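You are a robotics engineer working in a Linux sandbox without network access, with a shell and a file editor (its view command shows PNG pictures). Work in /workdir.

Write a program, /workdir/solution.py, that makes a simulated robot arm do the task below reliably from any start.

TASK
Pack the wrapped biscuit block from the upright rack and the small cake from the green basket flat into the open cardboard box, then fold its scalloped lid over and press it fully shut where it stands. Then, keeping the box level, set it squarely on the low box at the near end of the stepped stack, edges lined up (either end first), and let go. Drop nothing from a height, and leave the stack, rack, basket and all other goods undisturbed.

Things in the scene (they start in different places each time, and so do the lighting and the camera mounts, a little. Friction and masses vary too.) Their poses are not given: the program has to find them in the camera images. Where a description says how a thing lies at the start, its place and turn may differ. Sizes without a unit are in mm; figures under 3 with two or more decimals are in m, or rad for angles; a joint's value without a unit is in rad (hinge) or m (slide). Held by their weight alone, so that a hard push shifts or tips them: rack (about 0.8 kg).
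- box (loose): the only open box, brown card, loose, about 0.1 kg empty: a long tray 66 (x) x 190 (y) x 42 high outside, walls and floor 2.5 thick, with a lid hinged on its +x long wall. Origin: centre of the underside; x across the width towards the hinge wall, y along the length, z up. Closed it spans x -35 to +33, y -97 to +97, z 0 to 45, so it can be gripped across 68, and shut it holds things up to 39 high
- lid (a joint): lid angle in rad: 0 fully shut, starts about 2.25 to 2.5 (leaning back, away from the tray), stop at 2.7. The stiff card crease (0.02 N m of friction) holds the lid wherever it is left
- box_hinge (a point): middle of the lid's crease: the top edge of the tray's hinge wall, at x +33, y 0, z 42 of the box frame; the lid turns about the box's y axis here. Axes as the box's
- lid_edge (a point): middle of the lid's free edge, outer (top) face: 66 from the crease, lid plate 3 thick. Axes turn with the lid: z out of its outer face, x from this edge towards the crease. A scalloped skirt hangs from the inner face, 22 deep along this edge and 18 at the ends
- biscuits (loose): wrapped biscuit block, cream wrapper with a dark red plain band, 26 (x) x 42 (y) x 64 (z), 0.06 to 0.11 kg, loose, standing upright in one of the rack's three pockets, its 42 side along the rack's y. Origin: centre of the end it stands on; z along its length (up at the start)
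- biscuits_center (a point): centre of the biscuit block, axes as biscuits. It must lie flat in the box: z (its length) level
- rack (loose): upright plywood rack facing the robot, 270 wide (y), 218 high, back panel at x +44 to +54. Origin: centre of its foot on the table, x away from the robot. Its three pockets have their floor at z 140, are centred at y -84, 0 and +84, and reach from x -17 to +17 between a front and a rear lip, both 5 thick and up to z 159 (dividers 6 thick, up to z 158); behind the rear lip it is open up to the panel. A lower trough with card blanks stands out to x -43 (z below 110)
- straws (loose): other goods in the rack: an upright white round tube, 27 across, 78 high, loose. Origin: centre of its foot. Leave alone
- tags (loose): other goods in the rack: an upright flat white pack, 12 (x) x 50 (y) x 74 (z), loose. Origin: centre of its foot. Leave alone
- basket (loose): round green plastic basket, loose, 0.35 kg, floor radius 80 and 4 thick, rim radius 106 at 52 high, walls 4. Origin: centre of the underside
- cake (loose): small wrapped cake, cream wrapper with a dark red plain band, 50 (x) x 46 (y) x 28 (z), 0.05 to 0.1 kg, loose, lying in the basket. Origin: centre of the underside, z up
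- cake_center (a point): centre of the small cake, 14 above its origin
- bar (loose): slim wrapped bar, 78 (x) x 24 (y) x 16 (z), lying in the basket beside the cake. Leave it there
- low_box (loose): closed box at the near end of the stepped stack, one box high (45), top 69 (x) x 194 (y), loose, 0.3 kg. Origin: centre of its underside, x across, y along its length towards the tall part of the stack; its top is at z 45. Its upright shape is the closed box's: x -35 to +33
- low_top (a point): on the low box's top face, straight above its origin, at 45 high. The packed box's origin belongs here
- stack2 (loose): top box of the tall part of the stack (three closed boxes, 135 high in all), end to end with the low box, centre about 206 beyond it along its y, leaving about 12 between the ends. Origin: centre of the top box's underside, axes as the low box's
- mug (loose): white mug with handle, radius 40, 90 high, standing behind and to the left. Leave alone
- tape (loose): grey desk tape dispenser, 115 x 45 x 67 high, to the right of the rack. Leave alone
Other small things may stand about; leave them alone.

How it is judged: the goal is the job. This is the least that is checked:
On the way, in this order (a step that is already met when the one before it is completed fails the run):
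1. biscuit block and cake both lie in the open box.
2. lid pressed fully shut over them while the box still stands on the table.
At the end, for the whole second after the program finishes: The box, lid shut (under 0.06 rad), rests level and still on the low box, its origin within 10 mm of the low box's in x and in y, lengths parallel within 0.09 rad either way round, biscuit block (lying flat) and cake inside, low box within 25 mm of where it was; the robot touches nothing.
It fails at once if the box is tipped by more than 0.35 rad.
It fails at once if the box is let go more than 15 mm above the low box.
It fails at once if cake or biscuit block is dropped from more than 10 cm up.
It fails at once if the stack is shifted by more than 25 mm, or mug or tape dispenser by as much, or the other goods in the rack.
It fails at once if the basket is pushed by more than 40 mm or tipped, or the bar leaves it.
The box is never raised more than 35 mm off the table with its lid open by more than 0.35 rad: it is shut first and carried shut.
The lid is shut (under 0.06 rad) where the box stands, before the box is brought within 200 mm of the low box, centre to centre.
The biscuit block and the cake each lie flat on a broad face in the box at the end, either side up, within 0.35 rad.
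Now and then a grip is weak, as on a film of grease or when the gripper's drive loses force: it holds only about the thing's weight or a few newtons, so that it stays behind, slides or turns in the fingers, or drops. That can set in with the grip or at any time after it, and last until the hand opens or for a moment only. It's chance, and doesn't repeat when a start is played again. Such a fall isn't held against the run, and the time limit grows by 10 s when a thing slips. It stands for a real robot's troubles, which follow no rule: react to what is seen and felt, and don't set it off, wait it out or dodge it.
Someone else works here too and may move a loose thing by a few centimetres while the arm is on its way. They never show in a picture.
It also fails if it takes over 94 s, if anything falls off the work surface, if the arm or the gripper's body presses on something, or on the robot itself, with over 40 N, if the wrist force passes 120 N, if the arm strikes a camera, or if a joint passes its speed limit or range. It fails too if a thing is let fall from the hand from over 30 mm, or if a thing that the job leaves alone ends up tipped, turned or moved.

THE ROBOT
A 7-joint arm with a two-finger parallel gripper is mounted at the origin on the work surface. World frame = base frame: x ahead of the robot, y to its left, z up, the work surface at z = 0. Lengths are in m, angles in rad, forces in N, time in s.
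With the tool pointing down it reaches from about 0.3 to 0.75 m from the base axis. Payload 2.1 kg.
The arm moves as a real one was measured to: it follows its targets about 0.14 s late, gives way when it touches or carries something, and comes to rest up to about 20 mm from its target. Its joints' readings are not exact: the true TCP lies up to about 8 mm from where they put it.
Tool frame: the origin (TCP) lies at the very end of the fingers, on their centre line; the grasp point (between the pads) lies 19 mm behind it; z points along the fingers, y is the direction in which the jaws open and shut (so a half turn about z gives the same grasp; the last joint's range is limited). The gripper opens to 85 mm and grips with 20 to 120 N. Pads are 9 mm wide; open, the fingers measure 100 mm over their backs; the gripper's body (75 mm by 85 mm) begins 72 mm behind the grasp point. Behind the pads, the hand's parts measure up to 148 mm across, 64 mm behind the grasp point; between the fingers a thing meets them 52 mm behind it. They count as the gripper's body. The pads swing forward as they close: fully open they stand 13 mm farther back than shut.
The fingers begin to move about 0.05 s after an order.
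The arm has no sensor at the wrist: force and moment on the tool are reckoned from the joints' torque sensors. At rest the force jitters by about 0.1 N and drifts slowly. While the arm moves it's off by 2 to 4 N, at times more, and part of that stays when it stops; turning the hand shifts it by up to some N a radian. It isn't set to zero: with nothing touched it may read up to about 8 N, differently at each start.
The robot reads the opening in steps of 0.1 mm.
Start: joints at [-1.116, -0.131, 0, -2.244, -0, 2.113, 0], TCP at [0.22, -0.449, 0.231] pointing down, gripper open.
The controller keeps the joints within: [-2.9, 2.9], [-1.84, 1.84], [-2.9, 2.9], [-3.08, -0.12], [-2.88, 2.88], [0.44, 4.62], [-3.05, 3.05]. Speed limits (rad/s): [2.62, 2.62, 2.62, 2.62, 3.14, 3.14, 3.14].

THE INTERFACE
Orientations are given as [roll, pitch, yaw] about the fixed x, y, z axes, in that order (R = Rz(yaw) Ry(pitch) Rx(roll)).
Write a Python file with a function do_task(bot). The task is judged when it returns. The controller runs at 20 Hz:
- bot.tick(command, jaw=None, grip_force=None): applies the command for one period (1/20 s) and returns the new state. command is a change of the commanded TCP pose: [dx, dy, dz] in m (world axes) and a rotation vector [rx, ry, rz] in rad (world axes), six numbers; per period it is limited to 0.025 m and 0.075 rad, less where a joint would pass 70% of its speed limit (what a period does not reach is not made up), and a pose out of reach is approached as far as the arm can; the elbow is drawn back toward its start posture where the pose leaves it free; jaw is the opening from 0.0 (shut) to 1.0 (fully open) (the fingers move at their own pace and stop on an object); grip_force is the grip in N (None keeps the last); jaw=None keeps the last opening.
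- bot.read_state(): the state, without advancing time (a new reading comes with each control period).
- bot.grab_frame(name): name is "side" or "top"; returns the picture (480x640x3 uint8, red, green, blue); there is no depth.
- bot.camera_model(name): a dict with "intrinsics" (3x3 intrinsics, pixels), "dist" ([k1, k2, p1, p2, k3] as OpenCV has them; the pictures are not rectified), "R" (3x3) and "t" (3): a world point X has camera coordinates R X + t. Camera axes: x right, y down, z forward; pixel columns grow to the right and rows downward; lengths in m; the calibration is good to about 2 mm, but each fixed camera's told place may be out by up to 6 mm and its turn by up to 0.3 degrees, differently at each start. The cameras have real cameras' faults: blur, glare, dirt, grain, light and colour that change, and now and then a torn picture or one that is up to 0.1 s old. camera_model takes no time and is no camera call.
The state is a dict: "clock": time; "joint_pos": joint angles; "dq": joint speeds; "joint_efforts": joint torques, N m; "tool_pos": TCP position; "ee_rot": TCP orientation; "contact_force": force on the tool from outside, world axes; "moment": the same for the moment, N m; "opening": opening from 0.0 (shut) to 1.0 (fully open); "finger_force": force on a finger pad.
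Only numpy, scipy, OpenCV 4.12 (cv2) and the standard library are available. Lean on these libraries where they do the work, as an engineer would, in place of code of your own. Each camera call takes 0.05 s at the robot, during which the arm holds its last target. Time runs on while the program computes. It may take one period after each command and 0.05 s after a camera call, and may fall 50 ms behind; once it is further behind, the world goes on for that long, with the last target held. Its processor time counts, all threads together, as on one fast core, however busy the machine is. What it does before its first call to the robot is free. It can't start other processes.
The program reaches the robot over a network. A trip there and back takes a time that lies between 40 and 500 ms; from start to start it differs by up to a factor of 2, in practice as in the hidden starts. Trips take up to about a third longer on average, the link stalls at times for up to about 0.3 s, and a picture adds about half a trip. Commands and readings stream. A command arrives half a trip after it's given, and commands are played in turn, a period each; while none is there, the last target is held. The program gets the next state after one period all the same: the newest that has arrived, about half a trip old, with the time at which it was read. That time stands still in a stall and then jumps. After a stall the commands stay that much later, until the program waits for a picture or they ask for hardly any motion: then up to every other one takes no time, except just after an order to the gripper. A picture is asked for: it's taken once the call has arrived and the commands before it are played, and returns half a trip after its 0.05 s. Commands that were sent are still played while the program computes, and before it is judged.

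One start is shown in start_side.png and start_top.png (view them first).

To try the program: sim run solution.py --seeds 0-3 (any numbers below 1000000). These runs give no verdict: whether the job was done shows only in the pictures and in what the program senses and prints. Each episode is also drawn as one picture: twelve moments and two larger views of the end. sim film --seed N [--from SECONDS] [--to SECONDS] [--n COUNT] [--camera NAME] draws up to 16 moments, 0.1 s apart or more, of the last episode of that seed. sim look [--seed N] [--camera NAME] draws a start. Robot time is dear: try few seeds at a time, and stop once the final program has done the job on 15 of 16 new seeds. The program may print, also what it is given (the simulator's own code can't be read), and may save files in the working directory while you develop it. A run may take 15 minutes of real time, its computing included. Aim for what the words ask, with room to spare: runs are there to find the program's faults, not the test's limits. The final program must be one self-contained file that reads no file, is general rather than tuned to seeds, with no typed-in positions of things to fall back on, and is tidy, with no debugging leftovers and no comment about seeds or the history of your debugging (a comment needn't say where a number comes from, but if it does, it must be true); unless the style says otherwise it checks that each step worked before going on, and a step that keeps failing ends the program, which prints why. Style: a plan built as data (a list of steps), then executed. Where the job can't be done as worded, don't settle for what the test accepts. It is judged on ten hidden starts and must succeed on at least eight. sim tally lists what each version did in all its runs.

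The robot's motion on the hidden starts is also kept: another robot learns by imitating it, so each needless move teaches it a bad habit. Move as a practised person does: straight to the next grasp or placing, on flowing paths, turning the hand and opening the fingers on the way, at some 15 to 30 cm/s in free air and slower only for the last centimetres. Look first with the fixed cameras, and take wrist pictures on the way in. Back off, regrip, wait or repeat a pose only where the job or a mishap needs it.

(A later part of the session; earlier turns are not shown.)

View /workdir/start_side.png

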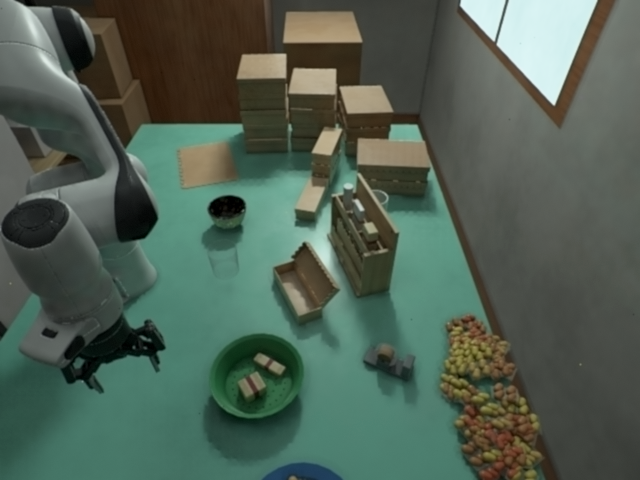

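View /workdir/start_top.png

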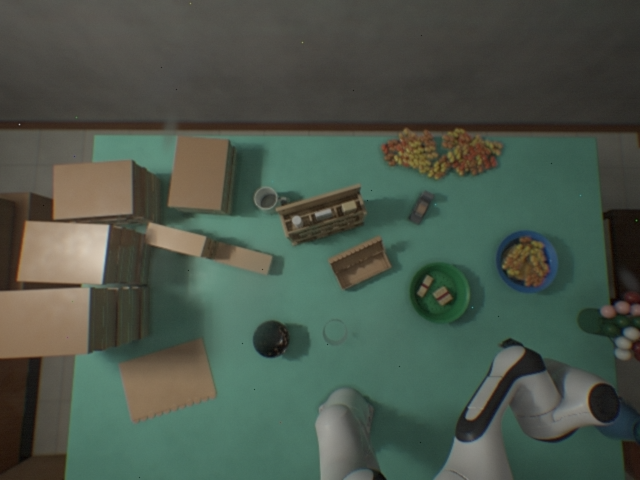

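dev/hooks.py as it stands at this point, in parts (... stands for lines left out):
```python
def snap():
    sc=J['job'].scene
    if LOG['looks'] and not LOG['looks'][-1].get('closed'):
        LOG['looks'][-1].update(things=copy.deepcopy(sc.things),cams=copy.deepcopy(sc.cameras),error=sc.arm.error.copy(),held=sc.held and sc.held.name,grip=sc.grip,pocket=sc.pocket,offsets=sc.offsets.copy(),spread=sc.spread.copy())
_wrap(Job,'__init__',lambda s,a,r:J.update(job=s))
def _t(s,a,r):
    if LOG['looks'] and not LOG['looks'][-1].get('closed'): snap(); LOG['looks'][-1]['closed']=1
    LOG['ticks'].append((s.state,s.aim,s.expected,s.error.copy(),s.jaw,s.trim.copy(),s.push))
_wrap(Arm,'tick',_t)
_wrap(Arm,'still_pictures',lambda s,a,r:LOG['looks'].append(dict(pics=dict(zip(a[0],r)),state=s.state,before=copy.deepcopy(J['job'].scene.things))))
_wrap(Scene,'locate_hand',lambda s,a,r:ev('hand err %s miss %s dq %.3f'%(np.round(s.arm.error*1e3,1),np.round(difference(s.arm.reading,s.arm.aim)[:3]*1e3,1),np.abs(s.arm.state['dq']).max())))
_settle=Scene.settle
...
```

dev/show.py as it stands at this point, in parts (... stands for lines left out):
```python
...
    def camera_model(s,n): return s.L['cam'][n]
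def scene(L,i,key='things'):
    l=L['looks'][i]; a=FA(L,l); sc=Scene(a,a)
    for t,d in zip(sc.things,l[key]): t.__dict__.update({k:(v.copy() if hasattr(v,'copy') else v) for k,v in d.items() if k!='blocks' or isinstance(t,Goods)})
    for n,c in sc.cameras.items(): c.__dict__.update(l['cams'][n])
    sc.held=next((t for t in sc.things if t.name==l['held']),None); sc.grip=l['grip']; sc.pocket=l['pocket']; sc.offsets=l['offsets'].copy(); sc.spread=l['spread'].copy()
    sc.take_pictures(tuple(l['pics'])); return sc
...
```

```bash
cd /workdir/dev; cp ../solution.py v2.py; python3 - <<'E'
from ed import *
# ---- shapes
rep('''BASKET_FLOOR, BASKET_RADIUS = 4 * MM, 80 * MM
''','''BASKET_FLOOR, BASKET_RADIUS = 4 * MM, 80 * MM
MUG, MUG_WITH_HANDLE = cylinder(39, (0, 90)), cylinder(70, (0, 85))
''')
rep('''class Basket(Thing):
    edges = BASKET_EDGES

    def __init__(self):
        super().__init__("basket", BASKET, warmth=-1)


''','''class Round(Thing):
    """A thing whose yaw does not matter."""

    doubt = np.array([0.02, 0.02, 1e-6])

    def __init__(self, name, blocks, edges, warmth):
        super().__init__(name, blocks, warmth=warmth)
        self.edges = edges


''')
rep('''BASKET_EDGES = np.float32([[-4.5, -0.5, 1.5, -2.2]] * 5)
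''','''BASKET_EDGES = np.float32([[-4.5, -0.5, 1.5, -2.2]] * 5)
MUG_EDGES = np.float32([[4.5, 1.0, 0.5, -2.8]] * 2 + [[0, 1.0, 1.0, -0.8]] * 3)
''')
rep('self.basket = Basket()','self.basket, self.mug = Round("basket", BASKET, BASKET_EDGES, -1), Round("mug", MUG, MUG_EDGES, 1)')
rep('''self.tall_stack, self.basket,
                       self.cake''','''self.tall_stack, self.basket, self.mug,
                       self.cake''')
rep('''    def band(self, eye):
        solid, axis''','''    @property
    def in_rack(self):
        return self.z > POCKET_FLOOR / 2

    def crisp(self, points):
        return points[:, 2] > (self.z + self.extent[2] - 15 * MM if self.in_rack else -np.inf)

    def band(self, eye):
        if self.in_rack:
            return super().band(eye)
        solid, axis''')
rep('''"""Which of the points on its model's edges lie on straight edges of the real thing."""''','''"""Which of the points on its model's edges can be relied on to show as straight edges."""''')
# ---- arm
span('    def path(','    def stop(','''    def path(self, waypoints):
        """(aim, jaw) for each period, through (pose, speed[, jaw]) waypoints with rounded corners."""
        poses, times, jaws = [self.aim], [0.0], [self.jaw]
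        for pose, speed, *jaw in waypoints:
            poses.append(shifted(pose, -self.error))
            shift, rotation = np.linalg.norm(difference(poses[-1], poses[-2]).reshape(2, 3), axis=1)
            times.append(times[-1] + max(shift / speed, rotation / TURN_RATE, 1e-3))
            jaws += jaw or jaws[-1:]
        poses, half = np.array(poses), len(BLEND) // 2
        clock = np.clip(np.arange(2 - len(BLEND), times[-1] / PERIOD + len(BLEND)) * PERIOD, 0, times[-1])
        sharp = np.concatenate([Slerp(times, Rotation.from_matrix(poses[:, :3, :3]))(clock).as_matrix(),
                                interp1d(times, poses[:, :3, 3:], axis=0)(clock)], 2)
        smooth = np.lib.stride_tricks.sliding_window_view(sharp, len(BLEND), 0) @ BLEND
        rotations = Rotation.from_matrix(smooth[:, :, :3]).as_matrix()
        legs = np.searchsorted(times, clock[half - 1:])
        return [(frame(T[:, 3], R), jaws[leg]) for T, R, leg in zip(smooth, rotations, legs)]

''')
rep("from scipy.spatial.transform import Rotation","from scipy.interpolate import interp1d\nfrom scipy.spatial.transform import Rotation, Slerp")
span('    def check_load(','    def move(','''    @property
    def holding(self):
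        return self.held_gap is not None and self.gap > self.held_gap - 8 * MM

    @property
    def can_put_back(self):
        """Whether the hand is still above the place where it took hold."""
        return self.taken_at is not None and np.linalg.norm((self.aim - self.taken_at)[:2, 3]) < 15 * MM

    @property
    def weak(self):
        return self.state["finger_force"] < 0.5 * self.grip_force

    def check_load(self):
        """A grip that weakens on the way is carried on with: the goal is then the nearest support."""
        if not self.can_put_back:
            self.taken_at = None
        if self.held_gap is not None and (not self.holding or self.weak and self.can_put_back):
            self.stop()
            raise Mishap("the grip is weak" if self.holding else "it slipped out of the fingers")

''')
rep("self.jaw, self.grip_force, self.held_gap = FULL_GAP, 40.0, None","self.jaw, self.grip_force = FULL_GAP, 40.0\n        self.held_gap, self.taken_at = None, None")
rep("        self.held_gap = self.gap\n","        self.held_gap, self.taken_at = self.gap, self.aim\n")
rep("self.jaw, self.held_gap = gap, None","self.jaw, self.held_gap, self.taken_at = min(gap, FULL_GAP), None, None")
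rep("if self.gap > gap - MM:","if self.gap > self.jaw - MM:")
rep("self.bot, self.state = bot, bot.read_state()","self.bot, self.state = bot, bot.read_state()")
# ---- scene
rep("GOOD_FIT = 0.4","# A fit must be GOOD to move a thing, FAIR to confirm it where it was, and SURE after a wide search.\nFAIR_FIT, GOOD_FIT, SURE_FIT = -0.3, 0.2, 1.3")
rep("return [thing for thing in self.things if thing not in (self.held, *but) and not thing.lost]","return [t for t in self.things if t not in (self.held, *but) and not (t.lost and isinstance(t, Goods))]")
rep("return [thing.solid() for thing in self.standing(*but)] + [in_rack]","return [thing.solid() for thing in self.standing(*but)] + [in_rack, Solid(MUG_WITH_HANDLE, self.mug.frame)]")
rep("        if goods.z > POCKET_FLOOR / 2:\n","        if goods.in_rack:\n")
rep("isinstance(t, Goods) and t.z < POCKET_FLOOR / 2]","isinstance(t, Goods) and not t.in_rack]")
rep('''    def require(self, thing, fit):
        if fit < GOOD_FIT:
''','''    @staticmethod
    def require(thing, fit, least=GOOD_FIT):
        thing.lost = fit < least
        if thing.lost:
''')
rep('''            places, yaws = places[warm > np.percentile(warm, 30) + 0.12], np.linspace(-0.8, 0.8, 17)
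            for other in others:
                places = places[np.isinf(other.cast(top.camera.eye, places + Z * BOX_FLOOR)[0])]
        else:
            yaws = np.zeros(1)
''','''            places = places[warm > np.percentile(warm, 30) + 0.1]
        for other in others:
            places = places[np.isinf(other.cast(top.camera.eye, places + Z * height * 0.8)[0])]
        yaws = np.zeros(3) if isinstance(thing, Round) else np.linspace(-0.8, 0.8, 17)
''')
rep('''        fits = fit_table(thing, [top], places - thing.frame[:3, 3], yaws, thinning=3)
        results = []
        for i in np.argsort(-fits.max(1))[:3]:
            thing.pose[:3] = (*places[fits[i].argmax(), :2], yaws[i])
            fit = search(thing, self.views, lattice(15 * MM, 5 * MM), (-0.05, 0, 0.05), others)
            results.append((fit, thing.pose.copy()))
''','''        fits, results = fit_table(thing, [top], places - thing.frame[:3, 3], yaws, thinning=3), []
        for _ in range(3):
            i, j = np.unravel_index(fits.argmax(), fits.shape)
            fits[:, np.linalg.norm(places - places[j], axis=1) < 20 * MM] = -np.inf
            thing.pose[:3] = (*places[j, :2], yaws[i])
            fit = search(thing, self.views, lattice(15 * MM, 5 * MM), yaws[np.abs(yaws) < 0.15] / 2, others)
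            results.append((fit, thing.pose.copy()))
''')
rep("np.zeros(3) if isinstance","np.zeros(1) if isinstance")
rep('''        self.low_box.put(stack.frame @ near)
''','''        self.discover(self.mug, [self.rack.solid(), stack.solid(), self.box.solid(), self.basket.solid()])
        self.low_box.put(stack.frame @ near)
''')
span('    def find_lid(','    def settle(','')
span('    def follow(self','    def follow_if_moved(','''    def follow(self, thing, radius=60 * MM):
        """Find a thing again that may have been moved a little, and take along what is in it."""
        before, pose = thing.frame, thing.pose.copy()
        contents = [t for t in self.standing() if isinstance(t, Goods) and self.holder(t) is thing]
        fit = self.settle(thing, radius, 5 * MM, np.linspace(-0.3, 0.3, 7))
        least = GOOD_FIT if np.linalg.norm(thing.pose[:2] - pose[:2]) > 8 * MM else FAIR_FIT
        if fit < least:
            thing.pose = pose
        self.require(thing, fit, least)
        for goods in contents:
            goods.put(thing.frame @ np.linalg.inv(before) @ goods.frame)

''')
rep("< max(here, 0) + GOOD_FIT:","< max(here, 0) + 0.6:")
span('    def find(self, goods','# ------------------------------------------------------------------ the job','''    def find_goods(self, goods, radius):
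        """Search round their last place for goods that may lie any way up. Returns the fit."""
        centre, guesses, results = goods.frame[:3, 3], [], []
        for up, z in [(up, BOX_FLOOR) for up in goods.sizes] + [(goods.sizes[0], BOX_RIM - 6 * MM)]:
            goods.rest(up)
            goods.z = z
            guesses += [(up, pose, z) for _, pose in self.scan(goods, centre, radius, 6 * MM, yaws=8)[:2]]
        if goods is self.biscuits:
            pocket = apply(self.rack.frame, Y * self.pocket)
            guesses.append((goods.sizes[2], (*pocket[:2], self.rack.pose[2]), POCKET_FLOOR))
        for up, pose, z in guesses:
            goods.rest(up)
            goods.pose[:], goods.z = pose, z
            results.append((self.settle(goods, 9 * MM, 3 * MM, (-0.13, 0, 0.13)), up, goods.frame))
        fit, up, T = max(results, key=lambda r: r[0])
        goods.rest(up)
        goods.put(T)
        return fit

    def find_box(self):
        """Search round its last place for the box, on the table or the low box, its lid at any angle."""
        box, start, results = self.box, self.box.pose.copy(), []
        near_stack = np.linalg.norm(start[:2] - self.low_box.pose[:2]) < 0.15
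        for z, lid in itertools.product((0.0, BOX_HEIGHT)[:1 + near_stack], (start[3], 0.0, 0.7, 1.5, 2.3)):
            box.pose, box.z = np.r_[start[:3], lid], z
            results.append((self.settle(box, 90 * MM, 7 * MM, np.linspace(-0.5, 0.5, 9)), z, box.pose))
        fit, box.z, box.pose = max(results, key=lambda r: r[0])
        if fit < SURE_FIT:
            box.pose, box.z = start, 0.0
        return fit


''')
span('# ------------------------------------------------------------------ the job',None,'''# ------------------------------------------------------------------ the job

GOODS_GRIP, BOX_GRIP = 40.0, 45.0
# The biscuit block and the fingers round it leave only 2 mm a side in the tray. So the hand takes
# it aslant near its top, sets its lower edge on the tray's floor at LEAN, and lets it settle flat.
PICK_TILT, LEAN = 0.55, 0.68
SPOT = 41 * MM
HOOK_REACH, HOOK_GAP = 24 * MM, 6 * MM
SLOW_ZONE = 12 * MM

Grasp = collections.namedtuple("Grasp", "base hand width depth")
Grasp.__doc__ = """A way to hold goods. `base` is a frame on their underside with y along the jaws' axis,
`hand` the TCP in that frame, `width` their size between the jaws and `depth` their size along x."""


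def clearances(points, poses, solids):
    """How near to each solid the points, given in the tool frame, come in any of the poses."""
    points = np.concatenate([apply(T, points) for T in poses])
    return np.array([solid.clearance(points) for solid in solids])


class Job:
    """The steps that PLAN is made of. Each raises a Mishap if it did not work."""

    def __init__(self, bot):
        self.arm = Arm(bot)
        self.scene = Scene(bot, self.arm)
        self.grasp, self.way_out = None, []

    # Getting about

    def leave(self, *shifts):
        """Note the way out of a tight place. It is blended into the next move."""
        self.way_out = [(shifted(self.arm.target, shift), BRISK) for shift in shifts]

    def travel(self, goal, jaw=None):
        """Go by the way out and then to `goal`, no higher than what is in between requires."""
        arm, scene = self.arm, self.scene
        jaw = arm.jaw if jaw is None else jaw
        way_out, self.way_out = self.way_out, []
        start = way_out[-1][0] if way_out else arm.target
        points, solids = self.outline(arm.gap if scene.held else jaw), scene.obstacles()
        wanted = np.minimum(18 * MM, clearances(points, [start, goal], solids)) - 3 * MM
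        line, routes = [between(start, goal, share) for share in np.linspace(0, 1, 9)], []
        for height in min(start[2, 3], goal[2, 3]) + np.arange(12) * 15 * MM:
            route = [start] + [shifted(T, Z * max(0, height - T[2, 3])) for T in line[1:-1]] + [goal]
            midway = [between(a, b, 0.5) for a, b in zip(route, route[1:])]
            lack = max(0, *(wanted - clearances(points, route + midway, solids)))
            routes.append((lack + 0.03 * height, route))
            if not lack:
                break
        route = min(routes, key=lambda r: r[0])[1]
        arm.move(*way_out, *((T, FAST, jaw) for T in route[1:]))

    def outline(self, gap):
        """Points on the hand and on what it holds, in the tool frame."""
        held, points = self.scene.held, hand_points(gap)
        return np.r_[points, Solid(held.shape(), self.scene.grip).surface_points(20 * MM)] if held else points

    def awkwardness(self, pose):
        """How far the hand must turn to a pose, plus a cost for the last joint's limit and for the
        wrist's ledge hiding the fingers from the side camera."""
        twist = wrap(heading(pose) - np.arctan2(pose[1, 3], pose[0, 3]))
        facing = unit(pose[:2, 0] + pose[:2, 1]) @ unit(self.scene.cameras["side"].eye[:2] - pose[:2, 3])
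        turning = np.linalg.norm(difference(pose, self.arm.target)[3:])
        return turning + 10 * max(0, abs(twist) - 2.3) + 3 * max(0, facing - 0.5)

    def look_for(self, thing):
        """Get out of the cameras' way and find a thing that slipped, was missed or was not seen."""
        arm, scene = self.arm, self.scene
        last = thing.frame
        for swing in (0.0, -0.6 * np.sign(last[1, 3] + 0.2)):
            spot = turn(Z * swing) @ unit(last[:3, 3] * (1, 1, 0)) * max(0.34, np.linalg.norm(last[:2, 3]) - 0.18)
            self.travel(frame(spot + Z * 0.17, turn(Z * heading(arm.target)) @ DOWN))
            scene.look(BOTH)
            if thing is scene.box:
                fit = scene.find_box()
            else:
                scene.follow(scene.box)
                fit = scene.find_goods(thing, 0.15)
            if fit > SURE_FIT:
                break
            thing.put(last)
        scene.require(thing, fit, SURE_FIT)

    def take_hold(self, thing, pose, width, force):
        self.arm.grasp(width, force)
        self.scene.held, self.scene.grip = thing, np.linalg.inv(pose) @ thing.frame

    def recover(self):
        """After a mishap: put back what is held weakly, note where a lost thing was, and get free."""
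        arm, scene = self.arm, self.scene
        if arm.holding and not (arm.weak and arm.can_put_back):
            return
        if arm.holding:
            pose, arm.held_gap = shifted(arm.taken_at, arm.error), None
            arm.lower((shifted(pose, Z * min(SLOW_ZONE, arm.pose[2, 3] - pose[2, 3])), CAREFUL), (pose, CREEP), force=3, beyond=0)
            scene.held.lost = False
        elif scene.held:
            scene.held.put(arm.pose @ scene.grip)
            scene.held.z, scene.held.lost = 0.0, True
        if arm.jaw == 0:
            arm.release(arm.gap + 14 * MM)
        scene.held = None
        self.way_out = self.way_out or [(arm.target @ frame(-Z * 45 * MM), BRISK)]

    # Packing the goods

    def survey(self):
        self.scene.survey()

    def packed(self, goods):
        return not goods.lost and goods.flat and goods.z < 10 * MM and self.scene.holder(goods) is self.scene.box

    def other(self, goods):
        return self.scene.cake if goods is self.scene.biscuits else self.scene.biscuits

    @staticmethod
    def opening(grasp):
        return min(grasp.width + 18 * MM, FULL_GAP)

    def choose_grasp(self, goods):
        """The grasp with room for the fingers that asks the least turning of the hand."""
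        options, solids = [], self.scene.obstacles(goods)
        for quarter in range(4):
            depth, width = goods.extent[[quarter % 2, 1 - quarter % 2]]
            base = goods.frame @ spun(quarter * np.pi / 2)
            if goods.flat and depth < 55 * MM:
                hand = frame(Z * (9 * MM - tip_setback(width)), DOWN)
                cost = 0.6 * abs(wrap(heading(base) - self.scene.box.pose[2], np.pi))
            elif not goods.flat and width > depth:
                tip = (11 * MM - depth / 2, 0, goods.extent[2] - 17 * MM)
                hand = frame(tip, turn(-Y * PICK_TILT) @ DOWN) @ frame(Z * tip_setback(width))
                cost = 2 * (1 - unit(base[:2, 3]) @ base[:2, 0])
            else:
                continue
            grasp, pose = Grasp(base, hand, width, depth), base @ hand
            way_in = [pose @ frame(-Z * back * MM) for back in (4, 20, 40)]
            room = clearances(hand_points(self.opening(grasp)), way_in, solids).min()
            options.append((cost + self.awkwardness(pose) + 0.5 * max(0, 8 - room / MM), grasp))
        return min(options, key=lambda o: o[0])[1]

    def pick(self, name):
        arm, scene = self.arm, self.scene
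        goods = getattr(scene, name)
        if goods.lost:
            self.look_for(goods)
        leaves_room = abs(scene.box.local(goods.frame[:3, 3])[1]) > 27 * MM
        if self.packed(goods) and (leaves_room or self.packed(self.other(goods))):
            return
        grasp = self.choose_grasp(goods)
        pose = grasp.base @ grasp.hand
        aside = -unit(pose[:3, 3] * (1, 1, 0)) * 30 * MM * goods.flat
        self.travel(shifted(pose @ frame(-Z * 62 * MM), aside), self.opening(grasp))

        scene.look(SIDE if goods.flat else BOTH)
        scene.follow_goods(goods)
        self.grasp = grasp = self.choose_grasp(goods)
        pose = grasp.base @ grasp.hand

        goods.lost = True
        arm.move((pose @ frame(-Z * 42 * MM), BRISK, self.opening(grasp)), (pose @ frame(-Z * 10 * MM), CAREFUL),
                 (pose, 2 * CREEP), limit=8)
        self.take_hold(goods, pose, grasp.width, GOODS_GRIP)
        if goods.in_rack:
            self.leave(Z * 40 * MM, Z * 40 * MM - grasp.base[:3, 0] * 55 * MM)
        else:
            self.leave(Z * 68 * MM)

    def resting(self, spot):
        """The TCP's pose for setting the held goods down so that they come to lie flat at `spot`."""
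        goods, grasp = self.scene.held, self.grasp
        if goods.flat:
            return spot @ grasp.hand
        tipped = frame(-X * goods.extent[2] / 2, turn(Y * (np.pi / 2 - LEAN))) @ frame(-X * grasp.depth / 2)
        return spot @ tipped @ grasp.hand

    def box_spot(self, goods):
        """The free half of the tray, with x the way the held goods have to point there."""
        box, other = self.scene.box, self.other(goods)
        side = -np.sign(box.local(other.frame[:3, 3])[1]) if self.packed(other) else -1
        spot = box.frame @ frame((0, side * SPOT, BOX_FLOOR))
        if goods.flat:
            return min((spot, spot @ spun(np.pi)), key=lambda T: self.awkwardness(self.resting(T)))
        return spot @ frame(-X * 2 * MM) @ spun(side * np.pi / 2)

    def table_spot(self):
        """A free place on the table in front of the box."""
        points, solids = self.outline(self.arm.gap), self.scene.obstacles()
        spots = [self.scene.box.frame @ frame((-0.11, y, 0)) @ spun(angle)
                 for y in (0, -0.07, 0.07) for angle in (-np.pi / 2, 0, np.pi / 2)]
        return min(spots, key=lambda T: self.awkwardness(self.resting(T)) - 200 * clearances(points, [self.resting(T)], solids).min())

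    def pack(self, name):
        scene = self.scene
        goods = getattr(scene, name)
        if scene.held is not goods:
            return
        if not goods.flat and self.grasp.width > 45 * MM:
            spot = self.table_spot()
            self.travel(shifted(self.resting(spot), Z * 45 * MM))
            self.set_down(spot, 30 * MM)
            raise Mishap("it stood on a narrow side, and had to be laid flat on the table first")
        if scene.box.lost:
            self.look_for(scene.box)
        aside = -scene.box.frame[:3, 0] * 12 * MM
        self.travel(shifted(self.resting(self.box_spot(goods)), Z * (BOX_RIM + 22 * MM) + aside))
        scene.look()
        scene.follow(scene.box)
        self.set_down(self.box_spot(goods), BOX_RIM + 12 * MM)

    def set_down(self, spot, above):
        """Lower the held goods from straight `above` the spot until they touch, and let go."""
        arm, scene = self.arm, self.scene
        goods, pose = scene.held, self.resting(spot)
        height = arm.lower((shifted(pose, Z * above), CAREFUL), (shifted(pose, Z * SLOW_ZONE), CAREFUL),
                           (pose, CREEP), force=4)
        self.leave(Z * max(20 * MM, BOX_RIM + 22 * MM - pose[2, 3]))
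        if height > 22 * MM:
            raise Mishap(f"it met something {height / MM:.0f} mm above the floor")
        arm.release(arm.gap + (9 * MM if goods.flat else 4.5 * MM))
        length = self.grasp.depth if goods.flat else goods.extent[2]
        goods.rest(goods.sizes[0])
        goods.put(spot @ spun(np.pi / 2 * (length > self.grasp.width)))
        goods.lost, scene.held = False, None

    # Shutting the lid

    def far_finger(self, point, tilt, beyond=(0, 0, 0)):
        """The TCP for the open hand, leaning towards the tray by `tilt`, to have the end of its far
        finger's pad `beyond` (away from the tray and down its length) a point of the box."""
        leaning = self.scene.box.frame @ frame(point, turn(-Y * tilt) @ DOWN)
        return leaning @ frame(beyond) @ frame((-FULL_GAP / 2, 0, tip_setback(FULL_GAP))) @ spun(-np.pi / 2)

    def behind_lid(self, hook, angle, reach, gap=0.0):
        """The TCP with the far finger reaching `reach` past the lid's edge, `gap` behind it."""
        along, tilt = hook
        edge = apply(frame(HINGE + Y * along, turn(Y * angle)), (-68 * MM, 0, 3 * MM))
        return self.far_finger(edge, tilt, (gap, 0, reach))

    def lid_hook(self):
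        """Where along the lid to get behind it, and at what tilt: as near the middle and as upright
        as the rack leaves room for."""
        scene, points = self.scene, hand_points(FULL_GAP)
        solids, best = scene.obstacles(scene.box, scene.cake, scene.biscuits), (-np.inf, None)
        hooks = itertools.product(np.linspace(-75, 75, 7) * MM, (0.0, 0.12, 0.24))
        for hook in sorted(hooks, key=lambda h: abs(h[0]) + 0.15 * h[1]):
            poses = [self.behind_lid(hook, scene.box.pose[3], reach, HOOK_GAP) for reach in (HOOK_REACH, 0)]
            best = max(best, (clearances(points, poses, solids).min(), hook))
            if best[0] > 7 * MM:
                break
        return best[1]

    def go_to_lid(self):
        scene = self.scene
        if scene.box.lost:
            self.look_for(scene.box)
        self.travel(self.behind_lid(self.lid_hook(), scene.box.pose[3], -35 * MM, HOOK_GAP), FULL_GAP)
        scene.look()
        scene.follow(scene.box)

    def check_packing(self):
        """See that both goods lie flat in the box, in the picture taken at the lid's edge."""
        scene = self.scene
        for name in ("cake", "biscuits"):
            goods = getattr(scene, name)
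            if goods in scene.things and not (scene.confirm_flat(goods) and self.packed(goods)):
                goods.lost = True
                raise Mishap(f"the {goods.name} is not seen lying flat in the box", resume=f"pick {name}")
        scene.things = [thing for thing in scene.things if thing not in (scene.cake, scene.biscuits)]

    def shut_lid(self):
        """Hook a finger behind the lid's edge, sweep it over, and press it down."""
        arm, box = self.arm, self.scene.box
        hook = along, tilt = self.lid_hook()
        start, upright, way = box.pose[3], np.pi / 2 - tilt, []
        if start > upright:
            way += [(self.behind_lid(hook, start, -15 * MM, HOOK_GAP), CAREFUL),
                    (self.behind_lid(hook, start, HOOK_REACH, HOOK_GAP), CAREFUL),
                    (self.behind_lid(hook, start, HOOK_REACH, 3 * MM), CREEP)]
            # The finger rises faster than the edge, so that its friction lifts the lid and never jams it.
            for share in np.linspace(0.85, 0, 6):
                angle, reach = upright + share * (start - upright), HOOK_REACH * (1 + share ** 2) / 2
                way.append((self.behind_lid(hook, angle, reach), CAREFUL))
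        for angle in [*np.linspace(np.clip(start + 0.2, 0.3, upright), 0.22, 6)[1:], 0.0]:
            share = angle / upright
            face = apply(frame(HINGE + Y * along * share, turn(Y * angle)), (-55 * MM, 0, 3 * MM))
            way.append((self.far_finger(face, tilt * share), CAREFUL if angle else CREEP))
        box.lost = True
        height = arm.lower(*way, force=6)
        self.leave(Z * 15 * MM)
        if not -7 * MM < height < 6 * MM:
            raise Mishap(f"the press ended {height / MM:+.0f} mm from the height of the shut lid")
        box.pose[3], box.lost = 0.0, False

    # Stacking the box

    def box_grasp(self):
        T = self.scene.box.frame @ frame(BOX_MIDDLE + Z * (13 * MM - tip_setback(BOX_WIDTH)))
        return min((T @ spun(side * np.pi / 2) @ frame(rotation=DOWN) for side in (1, -1)), key=self.awkwardness)

    def pick_box(self):
        arm, scene, box = self.arm, self.scene, self.scene.box
        if box.lost:
            self.look_for(box)
        if box.pose[3] < LID_AJAR:
            self.travel(shifted(self.box_grasp(), Z * 46 * MM), FULL_GAP)
            scene.look()
            scene.follow(box)
        if box.pose[3] >= LID_AJAR:
            raise Mishap(f"the lid is open by {box.pose[3]:.2f} rad", resume="go to the lid")
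        pose, box.lost = self.box_grasp(), True
        arm.move((shifted(pose, Z * 40 * MM), CAREFUL), (shifted(pose, Z * 8 * MM), CAREFUL), (pose, 2 * CREEP), limit=8)
        self.take_hold(box, pose, BOX_WIDTH, BOX_GRIP)
        self.leave(Z * (BOX_HEIGHT + 22 * MM - box.z))

    def stacked(self):
        """The TCP's pose with the held box square on the low box, the nearer way round."""
        scene = self.scene
        top = scene.low_box.frame @ frame(BOX_MIDDLE + Z * BOX_HEIGHT)
        return min((top @ spun(angle) @ frame(-BOX_MIDDLE) @ np.linalg.inv(scene.grip) for angle in (0, np.pi)),
                   key=self.awkwardness)

    def stack_box(self):
        arm, scene = self.arm, self.scene
        back = -scene.low_box.frame[:3, 1]
        self.travel(shifted(self.stacked(), Z * 24 * MM + back * 20 * MM))
        scene.look(BOTH)
        scene.follow_if_moved(scene.low_box)
        pose = self.stacked()
        height = arm.lower((shifted(pose, Z * (SLOW_ZONE + 4 * MM)), 2 * CREEP), (pose, CREEP), force=7)
        if height > 7 * MM:
            # One end may have sagged in the fingers. A firmer press levels the box.
            arm.lower((pose, CREEP), force=14)
        scene.box.put(pose @ scene.grip)
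        arm.release(FULL_GAP)
        scene.box.lost, scene.held = False, None
        self.leave(Z * 45 * MM)

    def check_stack(self):
        scene, box = self.scene, self.scene.box
        self.travel(shifted(self.arm.target, Z * 70 * MM))
        scene.look(BOTH)
        scene.follow(box)
        scene.follow_if_moved(scene.low_box)
        across, along, _ = scene.low_box.local(apply(box.frame, BOX_MIDDLE)) - BOX_MIDDLE
        askew = wrap(box.pose[2] - scene.low_box.pose[2], np.pi)
        report = (f"the box is {across / MM:+.1f} mm across, {along / MM:+.1f} mm along and {askew:+.3f} rad "
                  f"off the low box, its lid at {box.pose[3]:.2f} rad")
        if max(abs(across), abs(along)) > 6.5 * MM or abs(askew) > 0.06 or box.pose[3] >= LID_AJAR:
            raise Mishap(report)
        print("done:", report)


# ------------------------------------------------------------------ the plan

Step = collections.namedtuple("Step", "name action arguments on_failure")
PLAN = [
    Step("survey", Job.survey, (), "survey"),
    Step("pick cake", Job.pick, ("cake",), "pick cake"),
    Step("pack cake", Job.pack, ("cake",), "pick cake"),
    Step("pick biscuits", Job.pick, ("biscuits",), "pick biscuits"),
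    Step("pack biscuits", Job.pack, ("biscuits",), "pick biscuits"),
    Step("go to the lid", Job.go_to_lid, (), "go to the lid"),
    Step("check packing", Job.check_packing, (), "go to the lid"),
    Step("shut lid", Job.shut_lid, (), "pick box"),
    Step("pick box", Job.pick_box, (), "pick box"),
    Step("stack box", Job.stack_box, (), "pick box"),
    Step("check stack", Job.check_stack, (), "pick box"),
]
TRIES = 4


def do_task(bot):
    """Work through PLAN. A failed step is tried again while the hand still holds its load, and
    otherwise the plan goes on from the step that the mishap or the failed step names."""
    job, failures, index = Job(bot), collections.Counter(), 0
    names = [step.name for step in PLAN]
    while index < len(PLAN):
        step = PLAN[index]
        try:
            step.action(job, *step.arguments)
            index += 1
        except Mishap as mishap:
            failures[step.name] += 1
            print(f"{job.arm.state['clock']:.1f} s, {step.name}: {mishap}")
            if failures[step.name] == TRIES:
                print(f"giving up: '{step.name}' failed {TRIES} times")
                return
            job.recover()
            if not job.scene.held:
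                index = names.index(mishap.resume or step.on_failure)
''')
rep("SLOW_ZONE = 12 * MM","SLOW_ZONE = 12 * MM\nLID_AJAR = 0.12")
rep("def lower(self, *waypoints, force):","def lower(self, *waypoints, force, beyond=6 * MM):")
rep("(shifted(goal, -Z * (4 + force) * MM), CREEP)","(shifted(goal, -Z * beyond * (1 + force / 8)), CREEP)")
rep('''    def follow_if_moved(''','''    def follow_goods(self, goods):
        """Find goods again that may have been moved a little, alone or with what they are in."""
        holder = self.holder(goods)
        if holder is self.rack:
            self.follow(self.rack)
            self.settle(goods, 18 * MM, 3 * MM, (0.0,))
            x, y, _ = self.rack.local(goods.frame[:3, 3])
            goods.put(self.rack.frame @ frame((np.clip(x, -2 * MM, 2 * MM), y, POCKET_FLOOR)))
            return
        if holder is self.box:
            self.follow(self.box)
        if holder is self.basket:
            # The bar shows better than the basket's rim whether the basket has been moved.
            before = self.bar.pose.copy()
            self.follow_if_moved(self.bar)
            self.basket.pose[:2] += self.bar.pose[:2] - before[:2]
        self.follow(goods)

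    def confirm_flat(self, goods):
        """Whether the goods are seen near their last place, and lying flat fits them best."""
        last, fits = goods.frame, []
        for up, angle in [(up, a) for up in goods.sizes[1:] for a in (0, np.pi / 2)] + [(goods.sizes[0], 0)]:
            goods.rest(up)
            goods.put(last @ spun(angle))
            fits.append(search(goods, self.views, lattice(24 * MM, 3 * MM), (-0.15, 0, 0.15), self.backdrop(goods)))
        return fits[-1] > max(FAIR_FIT, *fits[:-1])

    def follow_if_moved(''')
done()
E
sed -i 's/s.trim.copy(),s.push))/s.trim.copy(),s.push,s.sent))/' hooks.py
python3 - <<'E'
s=open('/workdir/dev/hooks.py').read()
s=s.replace("def do_task(bot):","""_fit=search
def _cf(s,g):
    global search
    fits=[]
    def se(*a,**k): fits.append(_fit(*a,**k)); return fits[-1]
    search=se
    try: r=_cfo(s,g)
    finally: search=_fit
    ev('  confirm %s %s %s in box %s'%(g.name,r,np.round(fits,2),np.round(s.box.local(g.frame[:3,3])*1e3))); return r
_cfo=Scene.confirm_flat; Scene.confirm_flat=_cf
def do_task(bot):""").replace("copy.deepcopy(sc.things)","copy.deepcopy(ALL(sc))").replace("copy.deepcopy(J['job'].scene.things)","copy.deepcopy(ALL(J['job'].scene))").replace("J={}","J={}\nALL=lambda s:[s.box,s.rack,s.low_box,s.tall_stack,s.basket,s.mug,s.cake,s.bar,s.biscuits]")
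open('/workdir/dev/hooks.py','w').write(s)
s=open('/workdir/dev/show.py').read()
s=s.replace("for t,d in zip(sc.things,l[key]): t.__dict__","for d in l[key]: t=next(t for t in sc.things if t.name==d['name']); t.__dict__")
s=s.replace("    for n,c in sc.cameras","    if sc.box.pose[3]<1: sc.things=[t for t in sc.things if t not in (sc.cake,sc.biscuits)]\n    for n,c in sc.cameras")
open('/workdir/dev/show.py','w').write(s)
E
export OMP_NUM_THREADS=1 OPENBLAS_NUM_THREADS=1; python3 - <<'E'
from t3 import *
A=[]
for s in range(20):
    d=load(s); t=time.process_time(); sc=mk(d); t=time.process_time()-t
    print(s,round(t,2),np.round([search(th,sc.views,others=sc.backdrop(th),thinning=1) for th in sc.things],1),sc.mug.pose,sc.box.pose)
    A.append(overlay(d['top'][0],sc.views[0],[t for t in sc.things],k=1.3,size=(370,230)))
save('a',grid(A,4))
E
```

View /workdir/pics/a.png

```text
Traceback (most recent call last):
  File "<stdin>", line 4, in <module>
  File "/workdir/dev/t3.py", line 11, in mk
    a=FA(d); sc=Scene(a,a); sc.survey(); return sc
                            ~~~~~~~~~^^
  File "/workdir/solution.py", line 940, in survey
    self.discover(self.mug, [self.rack.solid(), stack.solid(), self.box.solid(), self.basket.solid()])
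    ~~~~~~~~~~~~~^^^^^^^^^^^^^^^^^^^^^^^^^^^^^^^^^^^^^^^^^^^^^^^^^^^^^^^^^^^^^^^^^^^^^^^^^^^^^^^^^^^^^
  File "/workdir/solution.py", line 920, in discover
    self.require(thing, fit)
    ~~~~~~~~~~~~^^^^^^^^^^^^
  File "/workdir/solution.py", line 897, in require
    raise Mishap(f"the {thing.name} is not to be seen (fit {fit:.2f})")
solution.Mishap: the mug is not to be seen (fit -0.46)
```

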